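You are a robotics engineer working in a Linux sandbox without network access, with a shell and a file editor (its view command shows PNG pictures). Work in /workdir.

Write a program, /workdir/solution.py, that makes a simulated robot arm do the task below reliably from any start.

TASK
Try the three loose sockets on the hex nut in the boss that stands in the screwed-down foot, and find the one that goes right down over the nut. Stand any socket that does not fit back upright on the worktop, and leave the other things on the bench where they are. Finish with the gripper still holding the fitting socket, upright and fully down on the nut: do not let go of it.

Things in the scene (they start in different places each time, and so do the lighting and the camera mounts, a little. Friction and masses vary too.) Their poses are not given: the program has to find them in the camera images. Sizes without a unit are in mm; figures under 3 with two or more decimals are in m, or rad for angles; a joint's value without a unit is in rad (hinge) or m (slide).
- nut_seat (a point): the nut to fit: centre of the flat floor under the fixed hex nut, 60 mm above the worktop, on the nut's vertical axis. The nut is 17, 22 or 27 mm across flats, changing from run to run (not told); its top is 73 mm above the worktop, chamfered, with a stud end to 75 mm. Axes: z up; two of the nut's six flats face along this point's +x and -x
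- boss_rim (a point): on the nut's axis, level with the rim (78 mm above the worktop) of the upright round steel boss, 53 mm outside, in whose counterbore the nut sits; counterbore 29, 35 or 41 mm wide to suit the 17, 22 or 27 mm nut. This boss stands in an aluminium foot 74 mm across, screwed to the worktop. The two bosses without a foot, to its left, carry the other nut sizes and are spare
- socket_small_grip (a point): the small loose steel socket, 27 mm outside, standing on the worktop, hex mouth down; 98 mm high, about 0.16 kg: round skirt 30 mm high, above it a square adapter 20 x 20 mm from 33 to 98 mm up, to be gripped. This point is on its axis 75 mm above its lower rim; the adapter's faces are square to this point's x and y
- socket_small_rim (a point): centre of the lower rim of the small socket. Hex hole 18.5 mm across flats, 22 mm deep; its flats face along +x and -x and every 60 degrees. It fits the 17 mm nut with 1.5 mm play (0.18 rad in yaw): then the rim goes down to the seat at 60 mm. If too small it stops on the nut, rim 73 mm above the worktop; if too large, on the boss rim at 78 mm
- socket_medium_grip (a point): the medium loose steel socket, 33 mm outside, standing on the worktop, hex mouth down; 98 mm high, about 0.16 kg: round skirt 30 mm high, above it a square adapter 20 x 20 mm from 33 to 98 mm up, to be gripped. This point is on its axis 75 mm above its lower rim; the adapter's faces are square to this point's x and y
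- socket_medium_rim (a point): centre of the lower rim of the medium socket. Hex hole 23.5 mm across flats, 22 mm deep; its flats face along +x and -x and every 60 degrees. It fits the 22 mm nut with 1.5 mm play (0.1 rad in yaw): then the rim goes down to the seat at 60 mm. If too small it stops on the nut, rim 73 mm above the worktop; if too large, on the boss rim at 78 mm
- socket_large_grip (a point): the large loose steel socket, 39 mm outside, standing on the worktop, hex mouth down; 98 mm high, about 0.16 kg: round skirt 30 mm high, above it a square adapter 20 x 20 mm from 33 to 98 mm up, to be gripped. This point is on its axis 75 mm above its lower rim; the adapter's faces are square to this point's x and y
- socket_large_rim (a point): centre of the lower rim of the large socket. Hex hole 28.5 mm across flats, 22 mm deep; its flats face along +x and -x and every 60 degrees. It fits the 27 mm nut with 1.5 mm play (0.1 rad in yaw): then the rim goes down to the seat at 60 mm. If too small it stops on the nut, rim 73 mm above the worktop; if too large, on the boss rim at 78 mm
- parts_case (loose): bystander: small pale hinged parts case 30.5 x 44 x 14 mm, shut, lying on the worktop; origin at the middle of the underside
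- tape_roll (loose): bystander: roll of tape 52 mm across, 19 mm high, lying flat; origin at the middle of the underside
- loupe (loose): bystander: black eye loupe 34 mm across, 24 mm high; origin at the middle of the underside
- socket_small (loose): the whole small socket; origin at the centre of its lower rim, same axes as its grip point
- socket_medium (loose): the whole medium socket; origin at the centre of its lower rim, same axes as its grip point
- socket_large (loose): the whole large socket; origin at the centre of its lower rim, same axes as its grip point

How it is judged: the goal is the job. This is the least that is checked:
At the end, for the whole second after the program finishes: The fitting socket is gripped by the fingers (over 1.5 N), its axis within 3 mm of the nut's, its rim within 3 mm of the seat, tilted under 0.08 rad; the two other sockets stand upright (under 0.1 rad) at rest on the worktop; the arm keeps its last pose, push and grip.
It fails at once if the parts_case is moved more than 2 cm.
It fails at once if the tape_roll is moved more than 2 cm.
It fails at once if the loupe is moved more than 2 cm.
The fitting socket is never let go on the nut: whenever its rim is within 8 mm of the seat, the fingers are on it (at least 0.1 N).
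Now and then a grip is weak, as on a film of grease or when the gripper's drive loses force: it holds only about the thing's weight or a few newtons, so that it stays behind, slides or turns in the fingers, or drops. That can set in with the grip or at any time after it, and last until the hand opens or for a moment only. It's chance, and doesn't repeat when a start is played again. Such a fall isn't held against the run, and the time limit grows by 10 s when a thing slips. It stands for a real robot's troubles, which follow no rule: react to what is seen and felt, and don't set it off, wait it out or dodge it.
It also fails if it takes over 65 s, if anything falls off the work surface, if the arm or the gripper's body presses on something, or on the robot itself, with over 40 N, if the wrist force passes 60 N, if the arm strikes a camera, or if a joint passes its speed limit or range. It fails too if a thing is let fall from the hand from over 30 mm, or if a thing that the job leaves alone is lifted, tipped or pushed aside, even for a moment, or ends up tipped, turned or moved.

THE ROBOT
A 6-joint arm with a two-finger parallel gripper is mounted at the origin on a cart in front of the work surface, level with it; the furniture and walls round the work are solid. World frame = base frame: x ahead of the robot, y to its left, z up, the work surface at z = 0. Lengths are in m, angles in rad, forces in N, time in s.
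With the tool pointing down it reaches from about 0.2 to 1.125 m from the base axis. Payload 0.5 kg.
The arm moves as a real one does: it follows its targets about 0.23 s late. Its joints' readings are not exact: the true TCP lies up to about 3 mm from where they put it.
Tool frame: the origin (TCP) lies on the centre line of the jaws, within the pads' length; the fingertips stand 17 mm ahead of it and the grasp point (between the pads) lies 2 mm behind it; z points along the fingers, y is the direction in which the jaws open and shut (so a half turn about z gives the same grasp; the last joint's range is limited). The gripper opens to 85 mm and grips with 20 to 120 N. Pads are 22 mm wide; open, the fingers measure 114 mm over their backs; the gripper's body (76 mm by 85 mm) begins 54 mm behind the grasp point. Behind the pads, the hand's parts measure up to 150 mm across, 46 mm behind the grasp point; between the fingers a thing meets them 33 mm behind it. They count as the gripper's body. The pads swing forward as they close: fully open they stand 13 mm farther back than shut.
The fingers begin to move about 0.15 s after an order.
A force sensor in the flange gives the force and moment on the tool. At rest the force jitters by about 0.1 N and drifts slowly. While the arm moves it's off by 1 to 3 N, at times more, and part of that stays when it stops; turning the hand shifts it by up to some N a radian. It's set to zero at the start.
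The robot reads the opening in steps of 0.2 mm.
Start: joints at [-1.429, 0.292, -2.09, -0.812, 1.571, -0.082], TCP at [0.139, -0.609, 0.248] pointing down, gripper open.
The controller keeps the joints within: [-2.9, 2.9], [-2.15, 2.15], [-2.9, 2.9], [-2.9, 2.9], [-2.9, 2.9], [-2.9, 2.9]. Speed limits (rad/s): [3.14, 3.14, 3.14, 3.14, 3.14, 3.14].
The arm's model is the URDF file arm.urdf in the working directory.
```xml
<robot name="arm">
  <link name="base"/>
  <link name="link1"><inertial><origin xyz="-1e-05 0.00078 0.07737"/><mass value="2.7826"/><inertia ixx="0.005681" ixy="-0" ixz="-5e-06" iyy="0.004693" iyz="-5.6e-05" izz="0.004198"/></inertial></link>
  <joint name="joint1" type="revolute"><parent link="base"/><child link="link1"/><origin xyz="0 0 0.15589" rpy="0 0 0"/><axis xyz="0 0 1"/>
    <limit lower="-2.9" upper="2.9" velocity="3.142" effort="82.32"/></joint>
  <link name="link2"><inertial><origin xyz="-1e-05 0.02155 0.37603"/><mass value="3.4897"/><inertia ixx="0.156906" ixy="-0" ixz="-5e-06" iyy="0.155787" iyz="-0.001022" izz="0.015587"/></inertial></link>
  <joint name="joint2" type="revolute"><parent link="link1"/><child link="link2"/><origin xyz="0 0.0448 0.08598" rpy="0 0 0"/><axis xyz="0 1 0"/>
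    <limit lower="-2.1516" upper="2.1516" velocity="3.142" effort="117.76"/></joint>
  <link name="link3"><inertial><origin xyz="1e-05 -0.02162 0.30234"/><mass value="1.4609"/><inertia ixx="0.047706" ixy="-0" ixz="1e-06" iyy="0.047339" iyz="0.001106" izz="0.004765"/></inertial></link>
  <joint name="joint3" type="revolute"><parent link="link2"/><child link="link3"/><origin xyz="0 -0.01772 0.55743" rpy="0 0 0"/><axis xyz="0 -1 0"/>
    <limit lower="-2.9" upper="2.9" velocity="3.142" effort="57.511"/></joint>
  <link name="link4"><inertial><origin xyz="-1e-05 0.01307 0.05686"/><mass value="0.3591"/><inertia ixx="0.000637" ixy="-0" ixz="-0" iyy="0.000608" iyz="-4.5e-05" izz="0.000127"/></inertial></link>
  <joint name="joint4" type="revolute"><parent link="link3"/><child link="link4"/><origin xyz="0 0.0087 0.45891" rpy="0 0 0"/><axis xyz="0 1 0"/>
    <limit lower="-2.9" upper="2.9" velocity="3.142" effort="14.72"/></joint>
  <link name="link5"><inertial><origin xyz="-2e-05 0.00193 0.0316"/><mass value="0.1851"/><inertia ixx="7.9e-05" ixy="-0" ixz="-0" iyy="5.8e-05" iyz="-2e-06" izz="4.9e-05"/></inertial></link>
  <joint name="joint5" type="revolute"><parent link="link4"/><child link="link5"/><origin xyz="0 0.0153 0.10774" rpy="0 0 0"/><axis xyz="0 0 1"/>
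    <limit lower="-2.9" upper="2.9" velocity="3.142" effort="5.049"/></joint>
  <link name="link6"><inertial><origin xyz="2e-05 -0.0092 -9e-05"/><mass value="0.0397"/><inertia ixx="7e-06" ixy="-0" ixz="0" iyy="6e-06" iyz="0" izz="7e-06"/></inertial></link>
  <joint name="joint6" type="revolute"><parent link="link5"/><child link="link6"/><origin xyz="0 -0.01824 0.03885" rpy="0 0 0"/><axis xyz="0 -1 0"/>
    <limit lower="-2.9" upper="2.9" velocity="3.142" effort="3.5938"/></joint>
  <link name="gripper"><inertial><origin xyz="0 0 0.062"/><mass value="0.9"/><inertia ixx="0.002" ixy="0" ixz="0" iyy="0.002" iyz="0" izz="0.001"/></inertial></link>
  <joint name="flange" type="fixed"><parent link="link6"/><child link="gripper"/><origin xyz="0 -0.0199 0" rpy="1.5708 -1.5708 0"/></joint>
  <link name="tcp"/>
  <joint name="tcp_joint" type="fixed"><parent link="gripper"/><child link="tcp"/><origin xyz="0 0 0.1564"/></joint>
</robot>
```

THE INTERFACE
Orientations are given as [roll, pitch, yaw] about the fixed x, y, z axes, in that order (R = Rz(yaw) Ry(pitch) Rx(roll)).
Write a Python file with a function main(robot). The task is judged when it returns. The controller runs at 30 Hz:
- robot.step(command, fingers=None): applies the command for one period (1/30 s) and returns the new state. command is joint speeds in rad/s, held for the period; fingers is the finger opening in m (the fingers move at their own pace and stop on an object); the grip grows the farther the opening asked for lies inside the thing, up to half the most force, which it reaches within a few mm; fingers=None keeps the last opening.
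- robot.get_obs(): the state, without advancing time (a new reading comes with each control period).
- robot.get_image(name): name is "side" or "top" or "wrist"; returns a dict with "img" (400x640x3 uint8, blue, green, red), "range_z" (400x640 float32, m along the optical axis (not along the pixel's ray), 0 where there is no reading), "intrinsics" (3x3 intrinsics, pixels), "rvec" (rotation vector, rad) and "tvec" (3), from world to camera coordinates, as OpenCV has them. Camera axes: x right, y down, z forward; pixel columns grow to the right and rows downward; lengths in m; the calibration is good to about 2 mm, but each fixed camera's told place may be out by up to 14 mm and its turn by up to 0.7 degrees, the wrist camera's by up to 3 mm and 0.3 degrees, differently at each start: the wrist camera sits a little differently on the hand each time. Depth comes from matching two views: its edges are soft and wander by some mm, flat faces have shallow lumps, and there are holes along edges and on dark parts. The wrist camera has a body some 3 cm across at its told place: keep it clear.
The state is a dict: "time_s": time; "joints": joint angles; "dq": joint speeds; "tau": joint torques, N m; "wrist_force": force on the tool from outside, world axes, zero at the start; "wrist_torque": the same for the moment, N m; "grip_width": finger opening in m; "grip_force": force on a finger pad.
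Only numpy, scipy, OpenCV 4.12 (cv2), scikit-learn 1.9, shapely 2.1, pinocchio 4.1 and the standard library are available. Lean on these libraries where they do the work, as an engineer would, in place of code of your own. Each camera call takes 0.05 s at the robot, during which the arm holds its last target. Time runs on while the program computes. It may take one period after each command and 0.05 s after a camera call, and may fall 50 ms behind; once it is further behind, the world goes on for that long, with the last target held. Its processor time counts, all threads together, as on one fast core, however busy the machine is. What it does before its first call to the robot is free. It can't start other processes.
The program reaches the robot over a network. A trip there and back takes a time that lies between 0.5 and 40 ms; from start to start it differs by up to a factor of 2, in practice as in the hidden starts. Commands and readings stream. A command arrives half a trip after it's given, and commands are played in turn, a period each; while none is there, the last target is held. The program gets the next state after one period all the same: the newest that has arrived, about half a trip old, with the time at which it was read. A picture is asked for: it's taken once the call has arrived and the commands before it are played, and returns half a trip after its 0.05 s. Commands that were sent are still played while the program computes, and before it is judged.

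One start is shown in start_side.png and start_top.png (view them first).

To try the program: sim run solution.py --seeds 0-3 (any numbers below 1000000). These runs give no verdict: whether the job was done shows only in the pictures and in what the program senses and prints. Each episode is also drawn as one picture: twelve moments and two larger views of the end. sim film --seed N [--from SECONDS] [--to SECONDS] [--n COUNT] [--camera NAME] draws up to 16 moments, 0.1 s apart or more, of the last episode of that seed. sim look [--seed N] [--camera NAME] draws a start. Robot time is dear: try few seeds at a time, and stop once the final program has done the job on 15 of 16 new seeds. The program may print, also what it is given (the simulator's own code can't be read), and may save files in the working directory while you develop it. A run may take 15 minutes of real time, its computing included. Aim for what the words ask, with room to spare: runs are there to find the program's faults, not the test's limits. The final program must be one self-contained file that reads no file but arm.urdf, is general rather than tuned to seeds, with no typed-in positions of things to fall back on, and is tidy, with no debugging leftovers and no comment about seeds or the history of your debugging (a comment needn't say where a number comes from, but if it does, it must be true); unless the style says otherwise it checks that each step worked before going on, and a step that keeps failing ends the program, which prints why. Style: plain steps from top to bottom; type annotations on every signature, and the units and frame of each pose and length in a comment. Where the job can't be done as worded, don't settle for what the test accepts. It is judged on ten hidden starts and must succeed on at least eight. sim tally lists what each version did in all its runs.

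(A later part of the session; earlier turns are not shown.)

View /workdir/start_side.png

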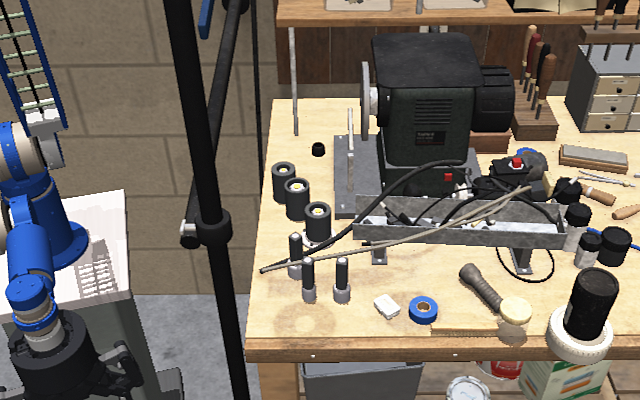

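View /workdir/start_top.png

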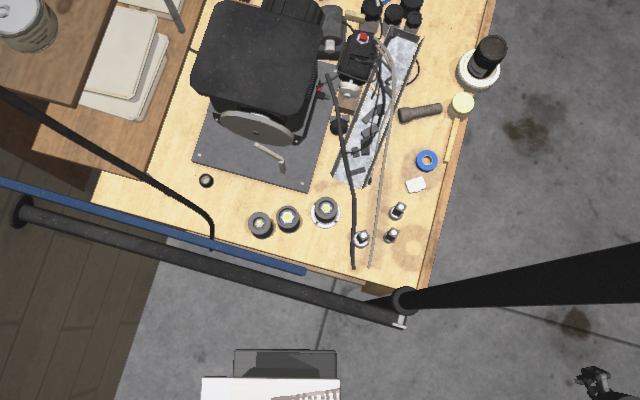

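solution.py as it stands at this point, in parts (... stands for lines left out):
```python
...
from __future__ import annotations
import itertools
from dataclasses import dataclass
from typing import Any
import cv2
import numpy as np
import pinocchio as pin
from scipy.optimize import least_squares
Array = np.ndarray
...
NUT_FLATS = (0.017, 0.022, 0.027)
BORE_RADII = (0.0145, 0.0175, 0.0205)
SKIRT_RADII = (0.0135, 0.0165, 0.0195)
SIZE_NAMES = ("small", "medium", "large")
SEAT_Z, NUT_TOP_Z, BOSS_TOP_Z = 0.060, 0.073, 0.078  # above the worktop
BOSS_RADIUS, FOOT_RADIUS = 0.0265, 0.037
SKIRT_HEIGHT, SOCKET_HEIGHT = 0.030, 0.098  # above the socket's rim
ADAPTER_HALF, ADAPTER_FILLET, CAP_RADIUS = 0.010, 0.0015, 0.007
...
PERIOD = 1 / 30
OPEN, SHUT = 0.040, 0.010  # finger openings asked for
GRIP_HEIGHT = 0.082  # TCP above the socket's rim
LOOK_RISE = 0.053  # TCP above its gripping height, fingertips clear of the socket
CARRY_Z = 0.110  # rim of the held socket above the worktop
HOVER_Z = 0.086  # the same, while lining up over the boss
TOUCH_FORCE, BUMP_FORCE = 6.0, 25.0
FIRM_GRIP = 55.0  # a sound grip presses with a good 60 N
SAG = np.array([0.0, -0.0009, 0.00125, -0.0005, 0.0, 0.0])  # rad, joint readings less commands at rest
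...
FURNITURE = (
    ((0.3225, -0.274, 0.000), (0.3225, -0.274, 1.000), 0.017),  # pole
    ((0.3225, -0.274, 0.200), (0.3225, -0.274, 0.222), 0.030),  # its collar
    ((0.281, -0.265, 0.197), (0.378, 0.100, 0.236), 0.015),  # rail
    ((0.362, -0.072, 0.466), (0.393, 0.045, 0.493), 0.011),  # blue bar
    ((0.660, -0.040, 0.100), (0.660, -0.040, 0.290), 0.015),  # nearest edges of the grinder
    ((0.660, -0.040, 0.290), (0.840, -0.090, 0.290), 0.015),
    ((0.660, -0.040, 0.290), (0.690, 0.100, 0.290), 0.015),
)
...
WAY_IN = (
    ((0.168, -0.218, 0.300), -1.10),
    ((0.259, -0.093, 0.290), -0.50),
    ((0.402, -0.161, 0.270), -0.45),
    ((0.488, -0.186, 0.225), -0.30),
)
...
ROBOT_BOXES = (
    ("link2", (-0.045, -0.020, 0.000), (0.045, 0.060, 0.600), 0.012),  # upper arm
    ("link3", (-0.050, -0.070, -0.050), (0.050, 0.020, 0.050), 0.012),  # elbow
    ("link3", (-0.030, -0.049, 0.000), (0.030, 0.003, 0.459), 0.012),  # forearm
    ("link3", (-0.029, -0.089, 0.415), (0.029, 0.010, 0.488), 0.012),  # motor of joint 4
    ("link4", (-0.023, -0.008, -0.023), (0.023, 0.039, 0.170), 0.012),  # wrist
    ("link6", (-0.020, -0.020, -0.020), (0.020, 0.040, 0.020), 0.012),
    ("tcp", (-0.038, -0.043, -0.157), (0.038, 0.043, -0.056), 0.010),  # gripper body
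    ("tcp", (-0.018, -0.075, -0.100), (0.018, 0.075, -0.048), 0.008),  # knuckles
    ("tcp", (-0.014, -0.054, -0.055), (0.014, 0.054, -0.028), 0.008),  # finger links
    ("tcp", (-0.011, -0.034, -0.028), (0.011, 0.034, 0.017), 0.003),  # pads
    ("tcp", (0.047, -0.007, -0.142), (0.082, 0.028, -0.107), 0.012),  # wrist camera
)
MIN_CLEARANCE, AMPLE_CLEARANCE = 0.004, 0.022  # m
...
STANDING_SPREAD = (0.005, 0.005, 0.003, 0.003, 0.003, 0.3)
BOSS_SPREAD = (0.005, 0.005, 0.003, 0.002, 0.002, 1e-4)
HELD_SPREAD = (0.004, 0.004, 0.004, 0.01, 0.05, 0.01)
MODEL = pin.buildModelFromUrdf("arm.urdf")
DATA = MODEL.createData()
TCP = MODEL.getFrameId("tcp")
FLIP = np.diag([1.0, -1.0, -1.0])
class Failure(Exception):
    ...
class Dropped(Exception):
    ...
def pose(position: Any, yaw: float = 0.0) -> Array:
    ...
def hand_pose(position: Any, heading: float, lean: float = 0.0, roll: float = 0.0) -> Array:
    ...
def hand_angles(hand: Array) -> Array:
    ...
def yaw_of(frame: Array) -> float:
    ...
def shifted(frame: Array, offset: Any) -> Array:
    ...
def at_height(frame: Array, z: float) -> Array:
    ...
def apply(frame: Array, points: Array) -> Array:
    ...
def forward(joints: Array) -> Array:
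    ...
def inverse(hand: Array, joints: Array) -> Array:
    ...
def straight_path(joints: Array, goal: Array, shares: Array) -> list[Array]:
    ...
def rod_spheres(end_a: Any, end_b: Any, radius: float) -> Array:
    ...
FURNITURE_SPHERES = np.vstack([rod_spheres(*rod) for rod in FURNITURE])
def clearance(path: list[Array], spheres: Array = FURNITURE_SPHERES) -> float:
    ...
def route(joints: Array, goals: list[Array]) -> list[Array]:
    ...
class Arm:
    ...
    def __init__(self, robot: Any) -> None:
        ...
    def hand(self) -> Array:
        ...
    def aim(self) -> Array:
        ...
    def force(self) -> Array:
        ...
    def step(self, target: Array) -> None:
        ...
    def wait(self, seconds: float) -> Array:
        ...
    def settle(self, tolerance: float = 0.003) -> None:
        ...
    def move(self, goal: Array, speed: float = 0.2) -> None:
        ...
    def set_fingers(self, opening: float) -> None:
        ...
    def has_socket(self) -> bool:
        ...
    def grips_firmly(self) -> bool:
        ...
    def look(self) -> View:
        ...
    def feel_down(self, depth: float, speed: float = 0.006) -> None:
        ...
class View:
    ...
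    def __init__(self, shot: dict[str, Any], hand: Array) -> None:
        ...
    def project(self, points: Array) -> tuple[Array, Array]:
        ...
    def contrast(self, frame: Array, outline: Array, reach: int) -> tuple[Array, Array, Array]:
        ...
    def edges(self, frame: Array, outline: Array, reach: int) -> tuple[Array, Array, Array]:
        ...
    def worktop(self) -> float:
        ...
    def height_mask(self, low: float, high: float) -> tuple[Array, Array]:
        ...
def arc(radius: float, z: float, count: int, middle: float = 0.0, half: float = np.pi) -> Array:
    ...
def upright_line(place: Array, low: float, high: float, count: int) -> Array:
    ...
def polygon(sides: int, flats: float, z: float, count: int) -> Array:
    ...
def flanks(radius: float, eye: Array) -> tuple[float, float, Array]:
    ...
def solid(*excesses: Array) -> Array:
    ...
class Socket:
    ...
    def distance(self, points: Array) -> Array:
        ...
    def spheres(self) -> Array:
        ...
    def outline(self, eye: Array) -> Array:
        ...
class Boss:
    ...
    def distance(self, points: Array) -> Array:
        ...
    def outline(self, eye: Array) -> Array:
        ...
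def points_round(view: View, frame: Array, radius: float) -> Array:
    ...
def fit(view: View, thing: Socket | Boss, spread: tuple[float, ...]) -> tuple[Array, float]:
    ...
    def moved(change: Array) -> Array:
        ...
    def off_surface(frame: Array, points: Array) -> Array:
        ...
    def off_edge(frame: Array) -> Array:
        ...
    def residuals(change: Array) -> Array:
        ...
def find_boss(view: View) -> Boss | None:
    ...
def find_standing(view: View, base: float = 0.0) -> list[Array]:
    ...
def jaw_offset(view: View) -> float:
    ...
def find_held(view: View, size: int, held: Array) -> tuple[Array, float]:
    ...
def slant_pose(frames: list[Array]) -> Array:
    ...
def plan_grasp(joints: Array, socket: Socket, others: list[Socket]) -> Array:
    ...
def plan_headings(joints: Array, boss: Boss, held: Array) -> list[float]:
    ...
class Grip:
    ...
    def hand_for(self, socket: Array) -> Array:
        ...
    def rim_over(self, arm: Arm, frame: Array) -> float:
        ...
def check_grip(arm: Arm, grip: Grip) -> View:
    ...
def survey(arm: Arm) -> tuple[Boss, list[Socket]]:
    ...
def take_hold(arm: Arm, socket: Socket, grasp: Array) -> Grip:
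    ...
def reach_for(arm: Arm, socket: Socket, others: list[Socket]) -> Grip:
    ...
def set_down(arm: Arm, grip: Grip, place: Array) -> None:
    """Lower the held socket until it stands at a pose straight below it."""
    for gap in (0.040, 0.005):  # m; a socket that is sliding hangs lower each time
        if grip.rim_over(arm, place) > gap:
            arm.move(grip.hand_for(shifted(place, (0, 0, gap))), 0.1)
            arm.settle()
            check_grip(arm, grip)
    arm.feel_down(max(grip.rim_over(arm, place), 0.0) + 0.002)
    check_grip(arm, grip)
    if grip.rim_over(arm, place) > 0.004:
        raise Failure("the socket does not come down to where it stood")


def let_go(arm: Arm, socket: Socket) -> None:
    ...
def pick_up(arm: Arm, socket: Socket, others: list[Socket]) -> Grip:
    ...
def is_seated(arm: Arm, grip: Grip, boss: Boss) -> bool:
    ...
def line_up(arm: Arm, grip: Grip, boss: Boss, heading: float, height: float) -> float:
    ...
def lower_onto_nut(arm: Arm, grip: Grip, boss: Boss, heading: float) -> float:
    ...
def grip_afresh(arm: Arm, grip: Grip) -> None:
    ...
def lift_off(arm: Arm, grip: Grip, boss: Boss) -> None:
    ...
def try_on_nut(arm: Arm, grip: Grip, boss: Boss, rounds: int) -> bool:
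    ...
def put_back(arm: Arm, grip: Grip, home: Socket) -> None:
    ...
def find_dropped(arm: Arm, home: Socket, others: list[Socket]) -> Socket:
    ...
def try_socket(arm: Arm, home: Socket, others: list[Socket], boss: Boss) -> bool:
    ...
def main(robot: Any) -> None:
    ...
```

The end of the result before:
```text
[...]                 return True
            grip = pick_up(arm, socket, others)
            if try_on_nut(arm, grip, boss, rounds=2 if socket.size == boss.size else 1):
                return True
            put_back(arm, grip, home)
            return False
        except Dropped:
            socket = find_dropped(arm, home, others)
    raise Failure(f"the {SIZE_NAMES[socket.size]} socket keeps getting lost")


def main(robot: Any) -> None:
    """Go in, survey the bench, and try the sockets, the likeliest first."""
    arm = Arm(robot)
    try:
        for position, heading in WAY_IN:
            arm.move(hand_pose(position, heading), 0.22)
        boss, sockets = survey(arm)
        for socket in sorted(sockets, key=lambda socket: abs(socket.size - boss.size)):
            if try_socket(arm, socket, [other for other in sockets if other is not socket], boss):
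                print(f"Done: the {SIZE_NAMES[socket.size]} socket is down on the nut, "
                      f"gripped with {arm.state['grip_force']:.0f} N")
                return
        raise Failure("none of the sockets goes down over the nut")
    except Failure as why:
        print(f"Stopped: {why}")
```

```bash
cd /workdir; python3 - <<'E'
for f in ('solution.py','dbg.py'):
    s=open(f).read()
    a='''                check_grip(arm, grip)
                return True
'''
    assert s.count(a)==1
    s=s.replace(a,'''                check_grip(arm, grip)
                if not is_seated(arm, grip, boss):
                    raise Failure("the socket that fell over the nut is not fully down")
                return True
''')
    open(f,'w').write(s)
E
r(){ cat dbg.py rec.py - > t_$1.py; sim run t_$1.py --seeds $2 | grep -v "^   *sizes"; }
sed 's/COND/p[1]>-.17 and p[2]<.187/' f_drop.py | r drop2 6
sim run solution.py --seeds 100-107
```

```text
seed 6: ran (28.82 s, 0.38 s of it while the program computed)
  peaks (forces smoothed over 0.04 s; joint_speed as a share of its limit): {'wrist_N': 10.49, 'joint_speed': 0.54}
  printed:
       boss 2 [ 543.89 -143.34    0.43] -10.274034667219333 [ 465.94 -264.7 ] [ 477.16 -211.54] [ 522.27 -299.05]
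       pick 1.65 [ 524.79 -299.06    0.45] [65.57 28.   65.52] 0.0017
       held 1.44 [-0.62  0.2   0.35] [ 0.12  0.32 -0.7 ] 62.3 11.275
       held 1.45 [-0.04 -0.03 -0.09] [-0.04  0.05  0.39] 62.2 14.4917
       line 1.15 [ 544.48 -143.54    0.62] [ -0.7   -0.06 109.75]
       INJECT [ 0.55 -0.14  0.19]
       held 1.24 [ -0.25  -0.23 -14.83] [-0.08 -1.39  0.78] 61.9 15.8
    The grip is weak: 62 N, the rim has moved 14.8 mm
       line 0.93 [ 544.44 -143.59    0.48] [ 0.24  0.44 71.62]
       off [ 0.24  0.44 71.62]
       held 1.2 [-0.71  0.06  0.03] [0.05 0.44 0.12] 62.8 16.6833
    The large socket at -10 deg stops at 71.3 mm
    The grip is not firm: gripping again
       held 1.33 [ 0.65  0.   -0.05] [0.4  2.03 0.77] 61.0 19.9333
       held 1.35 [-0.01  0.04  0.06] [ 0.03  0.   -0.31] 60.9 21.2917
       line 1.03 [ 543.82 -142.92    0.69] [ 0.98 -0.69 86.02]
       off [-0.08 -0.21 79.86]
       held 0.99 [-0.62 -0.04  0.02] [-0.03  0.43 -0.17] 61.8 27.475
    The large socket at -40 deg stops at 60.2 mm
    Done: the large socket is down on the nut, gripped with 62 N
       saved r97105 27.475 61.84833436855115
seed 6 drawn, picture: /workdir/pics/film_33_6.png
1 run
seed 100: ran (27.54 s, 0.45 s of it while the program computed)
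  peaks (forces smoothed over 0.04 s; joint_speed as a share of its limit): {'wrist_N': 7.71, 'joint_speed': 0.42}
  printed:
    The medium socket at -49 deg stops at 70.9 mm
    The grip is weak: 65 N, the rim has moved 4.1 mm
    The medium socket at -79 deg stops at 60.0 mm
    Done: the medium socket is down on the nut, gripped with 66 N
seed 101: ran (28.21 s, 0.45 s of it while the program computed)
  peaks (forces smoothed over 0.04 s; joint_speed as a share of its limit): {'wrist_N': 8.78, 'joint_speed': 0.42}
  printed:
    The large socket at -35 deg stops at 71.1 mm
    The large socket at -65 deg stops at 60.0 mm
    Done: the large socket is down on the nut, gripped with 63 N
seed 102: ran (20.54 s, 0.45 s of it while the program computed)
  peaks (forces smoothed over 0.04 s; joint_speed as a share of its limit): {'wrist_N': 7.98, 'joint_speed': 0.41}
  printed:
    The large socket at -12 deg stops at 60.5 mm
    Done: the large socket is down on the nut, gripped with 62 N
seed 103: ran (21.84 s, 0.45 s of it while the program computed)
  peaks (forces smoothed over 0.04 s; joint_speed as a share of its limit): {'wrist_N': 8.36, 'joint_speed': 0.5}
  printed:
    The small socket at -28 deg stops at 60.3 mm
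    Done: the small socket is down on the nut, gripped with 63 N
seed 104: ran (21.27 s, 0.44 s of it while the program computed)
  peaks (forces smoothed over 0.04 s; joint_speed as a share of its limit): {'wrist_N': 8.53, 'joint_speed': 0.41}
  printed:
    The large socket at -17 deg stops at 60.2 mm
    Done: the large socket is down on the nut, gripped with 62 N
seed 105: ran (28.37 s, 0.39 s of it while the program computed)
  peaks (forces smoothed over 0.04 s; joint_speed as a share of its limit): {'wrist_N': 8.95, 'joint_speed': 0.44}
  printed:
    The grip is weak: 33 N, the rim has moved 0.6 mm
    The grip is weak: 33 N, the rim has moved 0.0 mm
    The grip is weak: 33 N, the rim has moved 2.1 mm
    The grip is not firm: gripping again
    The medium socket at -67 deg stops at 60.3 mm
    Done: the medium socket is down on the nut, gripped with 63 N
seed 106: ran (20.86 s, 0.46 s of it while the program computed)
  peaks (forces smoothed over 0.04 s; joint_speed as a share of its limit): {'wrist_N': 7.15, 'joint_speed': 0.45}
  printed:
    The large socket at -8 deg stops at 60.0 mm
    Done: the large socket is down on the nut, gripped with 63 N
seed 107: ran (27.73 s, 0.42 s of it while the program computed)
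  peaks (forces smoothed over 0.04 s; joint_speed as a share of its limit): {'wrist_N': 9.13, 'joint_speed': 0.41}
  printed:
    The small socket at -31 deg stops at 71.3 mm
    The small socket at -61 deg stops at 60.5 mm
    Done: the small socket is down on the nut, gripped with 62 N
seed 100 drawn, picture: /workdir/pics/film_41_100.png
seed 101 drawn, picture: /workdir/pics/film_41_101.png
seed 102 drawn, picture: /workdir/pics/film_41_102.png
seed 103 drawn, picture: /workdir/pics/film_41_103.png
seed 104 drawn, picture: /workdir/pics/film_41_104.png
seed 105 drawn, picture: /workdir/pics/film_41_105.png
seed 106 drawn, picture: /workdir/pics/film_41_106.png
seed 107 drawn, picture: /workdir/pics/film_41_107.png
8 run
```

```bash
cd /workdir; grep -c DEBUG solution.py; sim run solution.py --seeds 108-115; sim tally
```

```text
0
seed 108: ran (20.17 s, 0.47 s of it while the program computed)
  peaks (forces smoothed over 0.04 s; joint_speed as a share of its limit): {'wrist_N': 7.3, 'joint_speed': 0.4}
  printed:
    The small socket at -12 deg stops at 60.8 mm
    Done: the small socket is down on the nut, gripped with 62 N
seed 109: ran (20.71 s, 0.47 s of it while the program computed)
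  peaks (forces smoothed over 0.04 s; joint_speed as a share of its limit): {'wrist_N': 7.9, 'joint_speed': 0.41}
  printed:
    The small socket at -12 deg stops at 60.0 mm
    Done: the small socket is down on the nut, gripped with 62 N
seed 110: ran (27.47 s, 0.45 s of it while the program computed)
  peaks (forces smoothed over 0.04 s; joint_speed as a share of its limit): {'wrist_N': 8.91, 'joint_speed': 0.41}
  printed:
    The large socket at -38 deg stops at 71.0 mm
    The large socket at -68 deg stops at 60.1 mm
    Done: the large socket is down on the nut, gripped with 62 N
seed 111: ran (26.77 s, 0.45 s of it while the program computed)
  peaks (forces smoothed over 0.04 s; joint_speed as a share of its limit): {'wrist_N': 8.88, 'joint_speed': 0.41}
  printed:
    The large socket at -33 deg stops at 70.6 mm
    The large socket at -63 deg stops at 59.6 mm
    Done: the large socket is down on the nut, gripped with 62 N
seed 112: ran (21.3 s, 0.47 s of it while the program computed)
  peaks (forces smoothed over 0.04 s; joint_speed as a share of its limit): {'wrist_N': 7.92, 'joint_speed': 0.41}
  printed:
    The small socket at -2 deg stops at 60.3 mm
    Done: the small socket is down on the nut, gripped with 63 N
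seed 113: ran (26.54 s, 0.42 s of it while the program computed)
  peaks (forces smoothed over 0.04 s; joint_speed as a share of its limit): {'wrist_N': 7.86, 'joint_speed': 0.41}
  printed:
    The medium socket at -34 deg stops at 70.6 mm
    The medium socket at -64 deg stops at 59.8 mm
    Done: the medium socket is down on the nut, gripped with 63 N
seed 114: ran (20.6 s, 0.43 s of it while the program computed)
  peaks (forces smoothed over 0.04 s; joint_speed as a share of its limit): {'wrist_N': 7.14, 'joint_speed': 0.4}
  printed:
    The small socket at -10 deg stops at 60.4 mm
    Done: the small socket is down on the nut, gripped with 62 N
seed 115: ran (26.43 s, 0.52 s of it while the program computed)
  peaks (forces smoothed over 0.04 s; joint_speed as a share of its limit): {'wrist_N': 8.26, 'joint_speed': 0.41}
  printed:
    The small socket at -34 deg stops at 70.8 mm
    The small socket at -64 deg stops at 60.0 mm
    Done: the small socket is down on the nut, gripped with 62 N
seed 108 drawn, picture: /workdir/pics/film_49_108.png
seed 109 drawn, picture: /workdir/pics/film_49_109.png
seed 110 drawn, picture: /workdir/pics/film_49_110.png
seed 111 drawn, picture: /workdir/pics/film_49_111.png
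seed 112 drawn, picture: /workdir/pics/film_49_112.png
seed 113 drawn, picture: /workdir/pics/film_49_113.png
seed 114 drawn, picture: /workdir/pics/film_49_114.png
seed 115 drawn, picture: /workdir/pics/film_49_115.png
8 run
versions 1-3: 6 runs
version 4, t.py: 4 runs, on seeds 0-3; peak wrist force 1 N, highest fall 0 mm, largest shift of a thing to be left alone 0 mm
version 5, t.py: 3 runs, on seeds 0-2; peak wrist force 7 N, highest fall 0 mm, largest shift of a thing to be left alone 0 mm
version 6, t.py: 6 runs, on seeds 4-9; peak wrist force 9 N, highest fall 0 mm, largest shift of a thing to be left alone 0 mm
version 7, t_wrong.py: 2 runs, on seeds 4,8; peak wrist force 9 N, highest fall 0 mm, largest shift of a thing to be left alone 0 mm
version 8, t_drop1.py: 1 runs, on seeds 9; peak wrist force 8 N, highest fall 41 mm, largest shift of a thing to be left alone 0 mm
version 9, t_drop2.py: 1 runs, on seeds 6; peak wrist force 14 N, highest fall 15 mm, largest shift of a thing to be left alone 0 mm
version 10, t_weak.py: 1 runs, on seeds 9; peak wrist force 7 N, highest fall 0 mm, largest shift of a thing to be left alone 0 mm
version 11, t_bias.py: 1 runs, on seeds 8; peak wrist force 9 N, highest fall 0 mm, largest shift of a thing to be left alone 0 mm
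version 12, t_drop2.py: 1 runs, on seeds 6; peak wrist force 8 N, highest fall 7 mm, largest shift of a thing to be left alone 0 mm
version 13, t.py: 6 runs, on seeds 10-15; peak wrist force 9 N, highest fall 0 mm, largest shift of a thing to be left alone 0 mm
version 14, t_drop2.py: 1 runs, on seeds 6; peak wrist force 10 N, highest fall 12 mm, largest shift of a thing to be left alone 0 mm
version 15, solution.py as it stands: 16 runs, on seeds 100-115; peak wrist force 9 N, highest fall 0 mm, largest shift of a thing to be left alone 0 mm
```

```bash
cd /workdir; python3 -c "
import cv2,glob,numpy as np
T=[]
for s in range(100,116):
    im=cv2.imread(glob.glob('pics/film_*_%d.png'%s)[0])
    t=np.hstack([cv2.resize(im[695:1085,190:420],(200,340)),cv2.resize(im[830:1000,880:1020],(280,340),interpolation=2)])
    cv2.putText(t,str(s),(4,20),0,.7,(0,255,255),2);T.append(t)
cv2.imwrite('a.png',np.vstack([np.hstack(T[i:i+4]) for i in range(0,16,4)]))
"; mkdir -p dev; mv t.py t2.py t3.py t4.py tv.py t_*.py f_*.py c.py clr.py lib.py ut.py vis.py scan.py grab.py rec.py off.py dbg.py d dev/; ls
```

View /workdir/a.png

```text
a.png
arm.urdf
b.png
dev
pics
solution.py
start_side.png
start_top.png
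```

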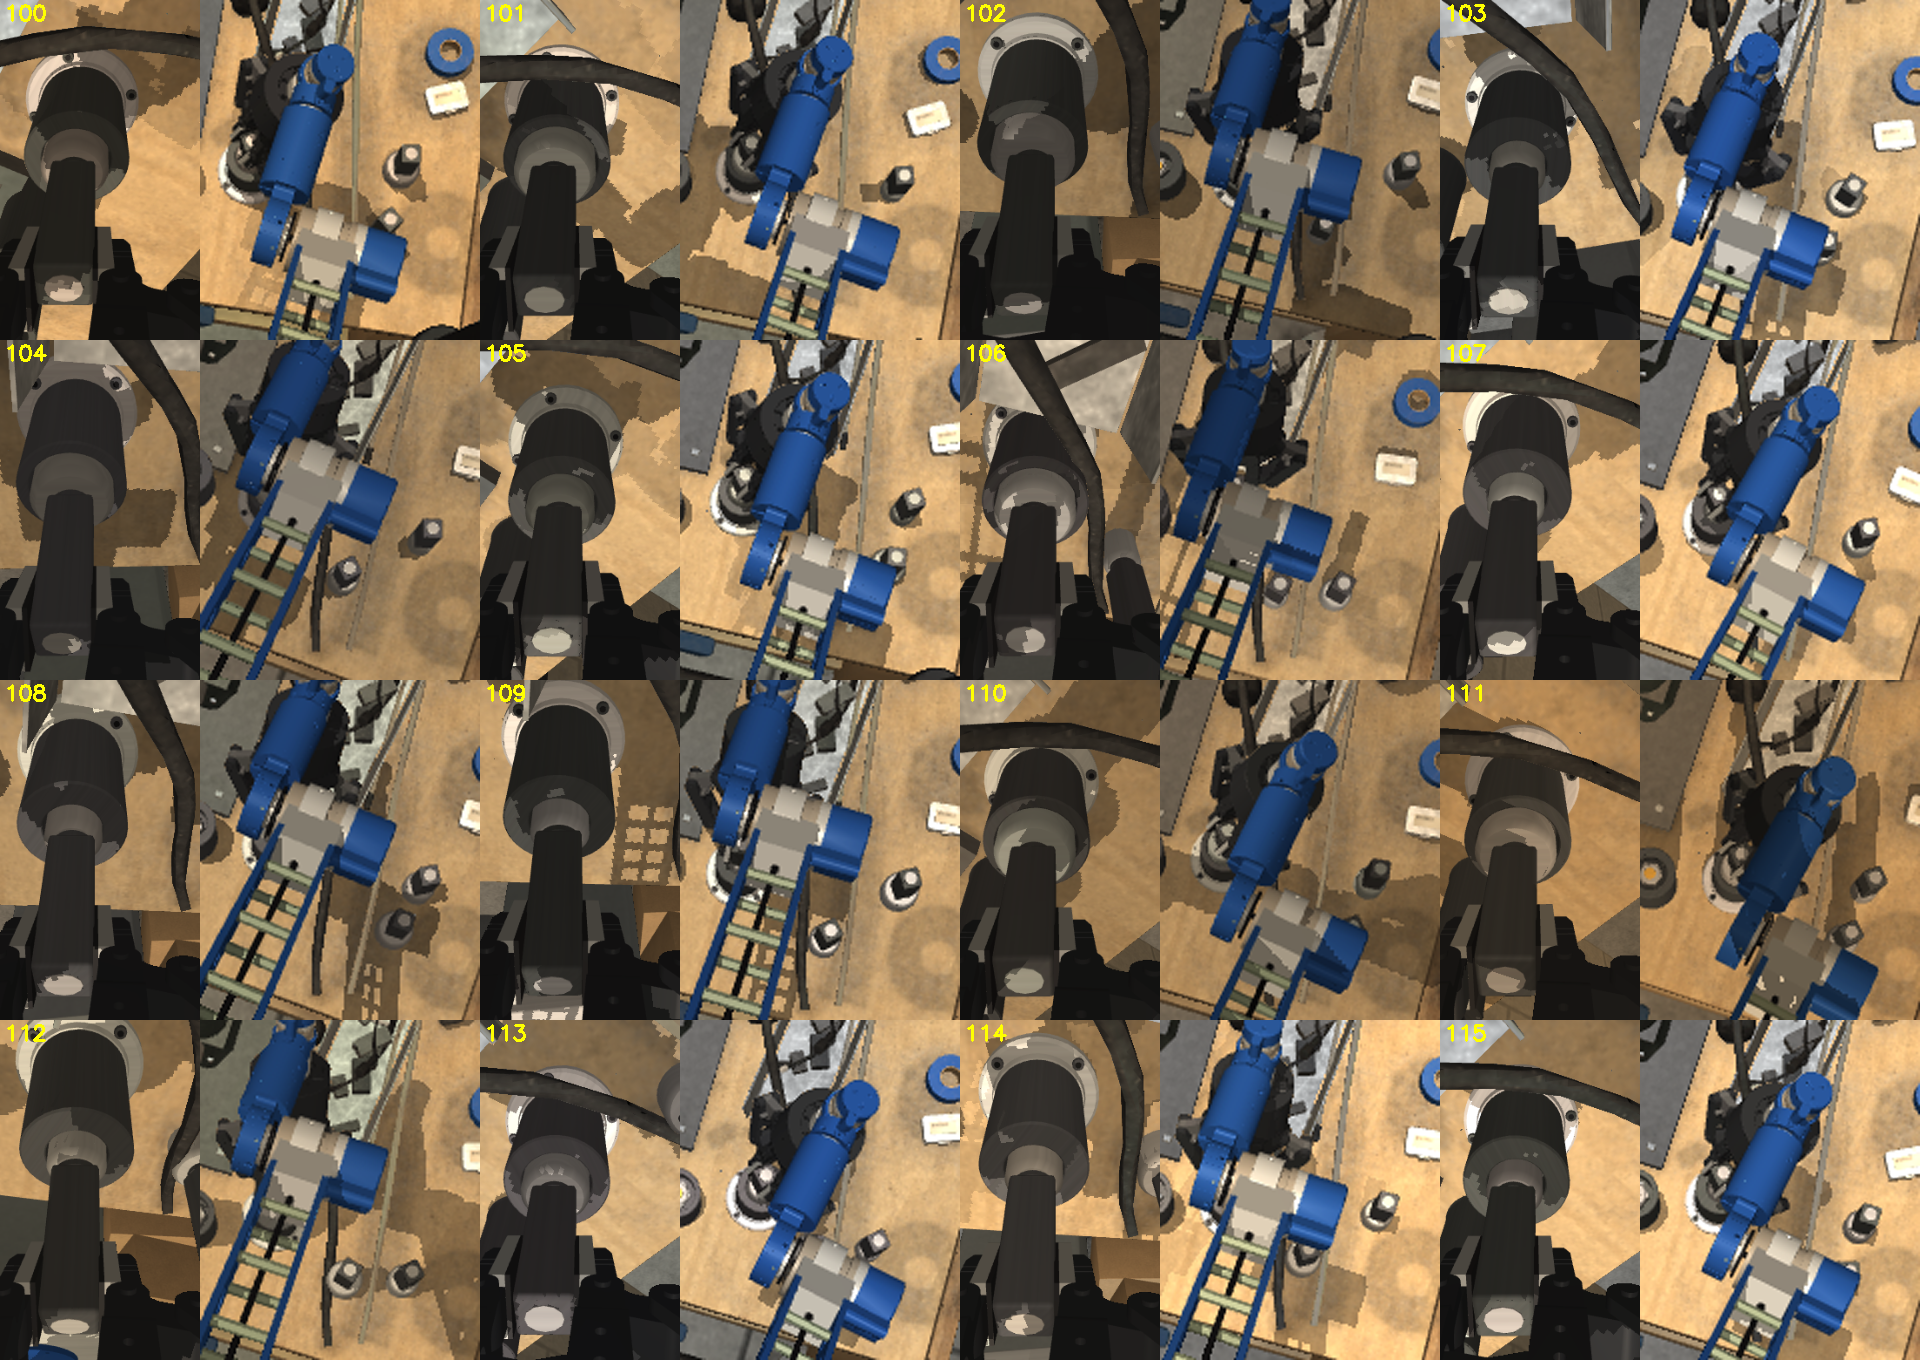

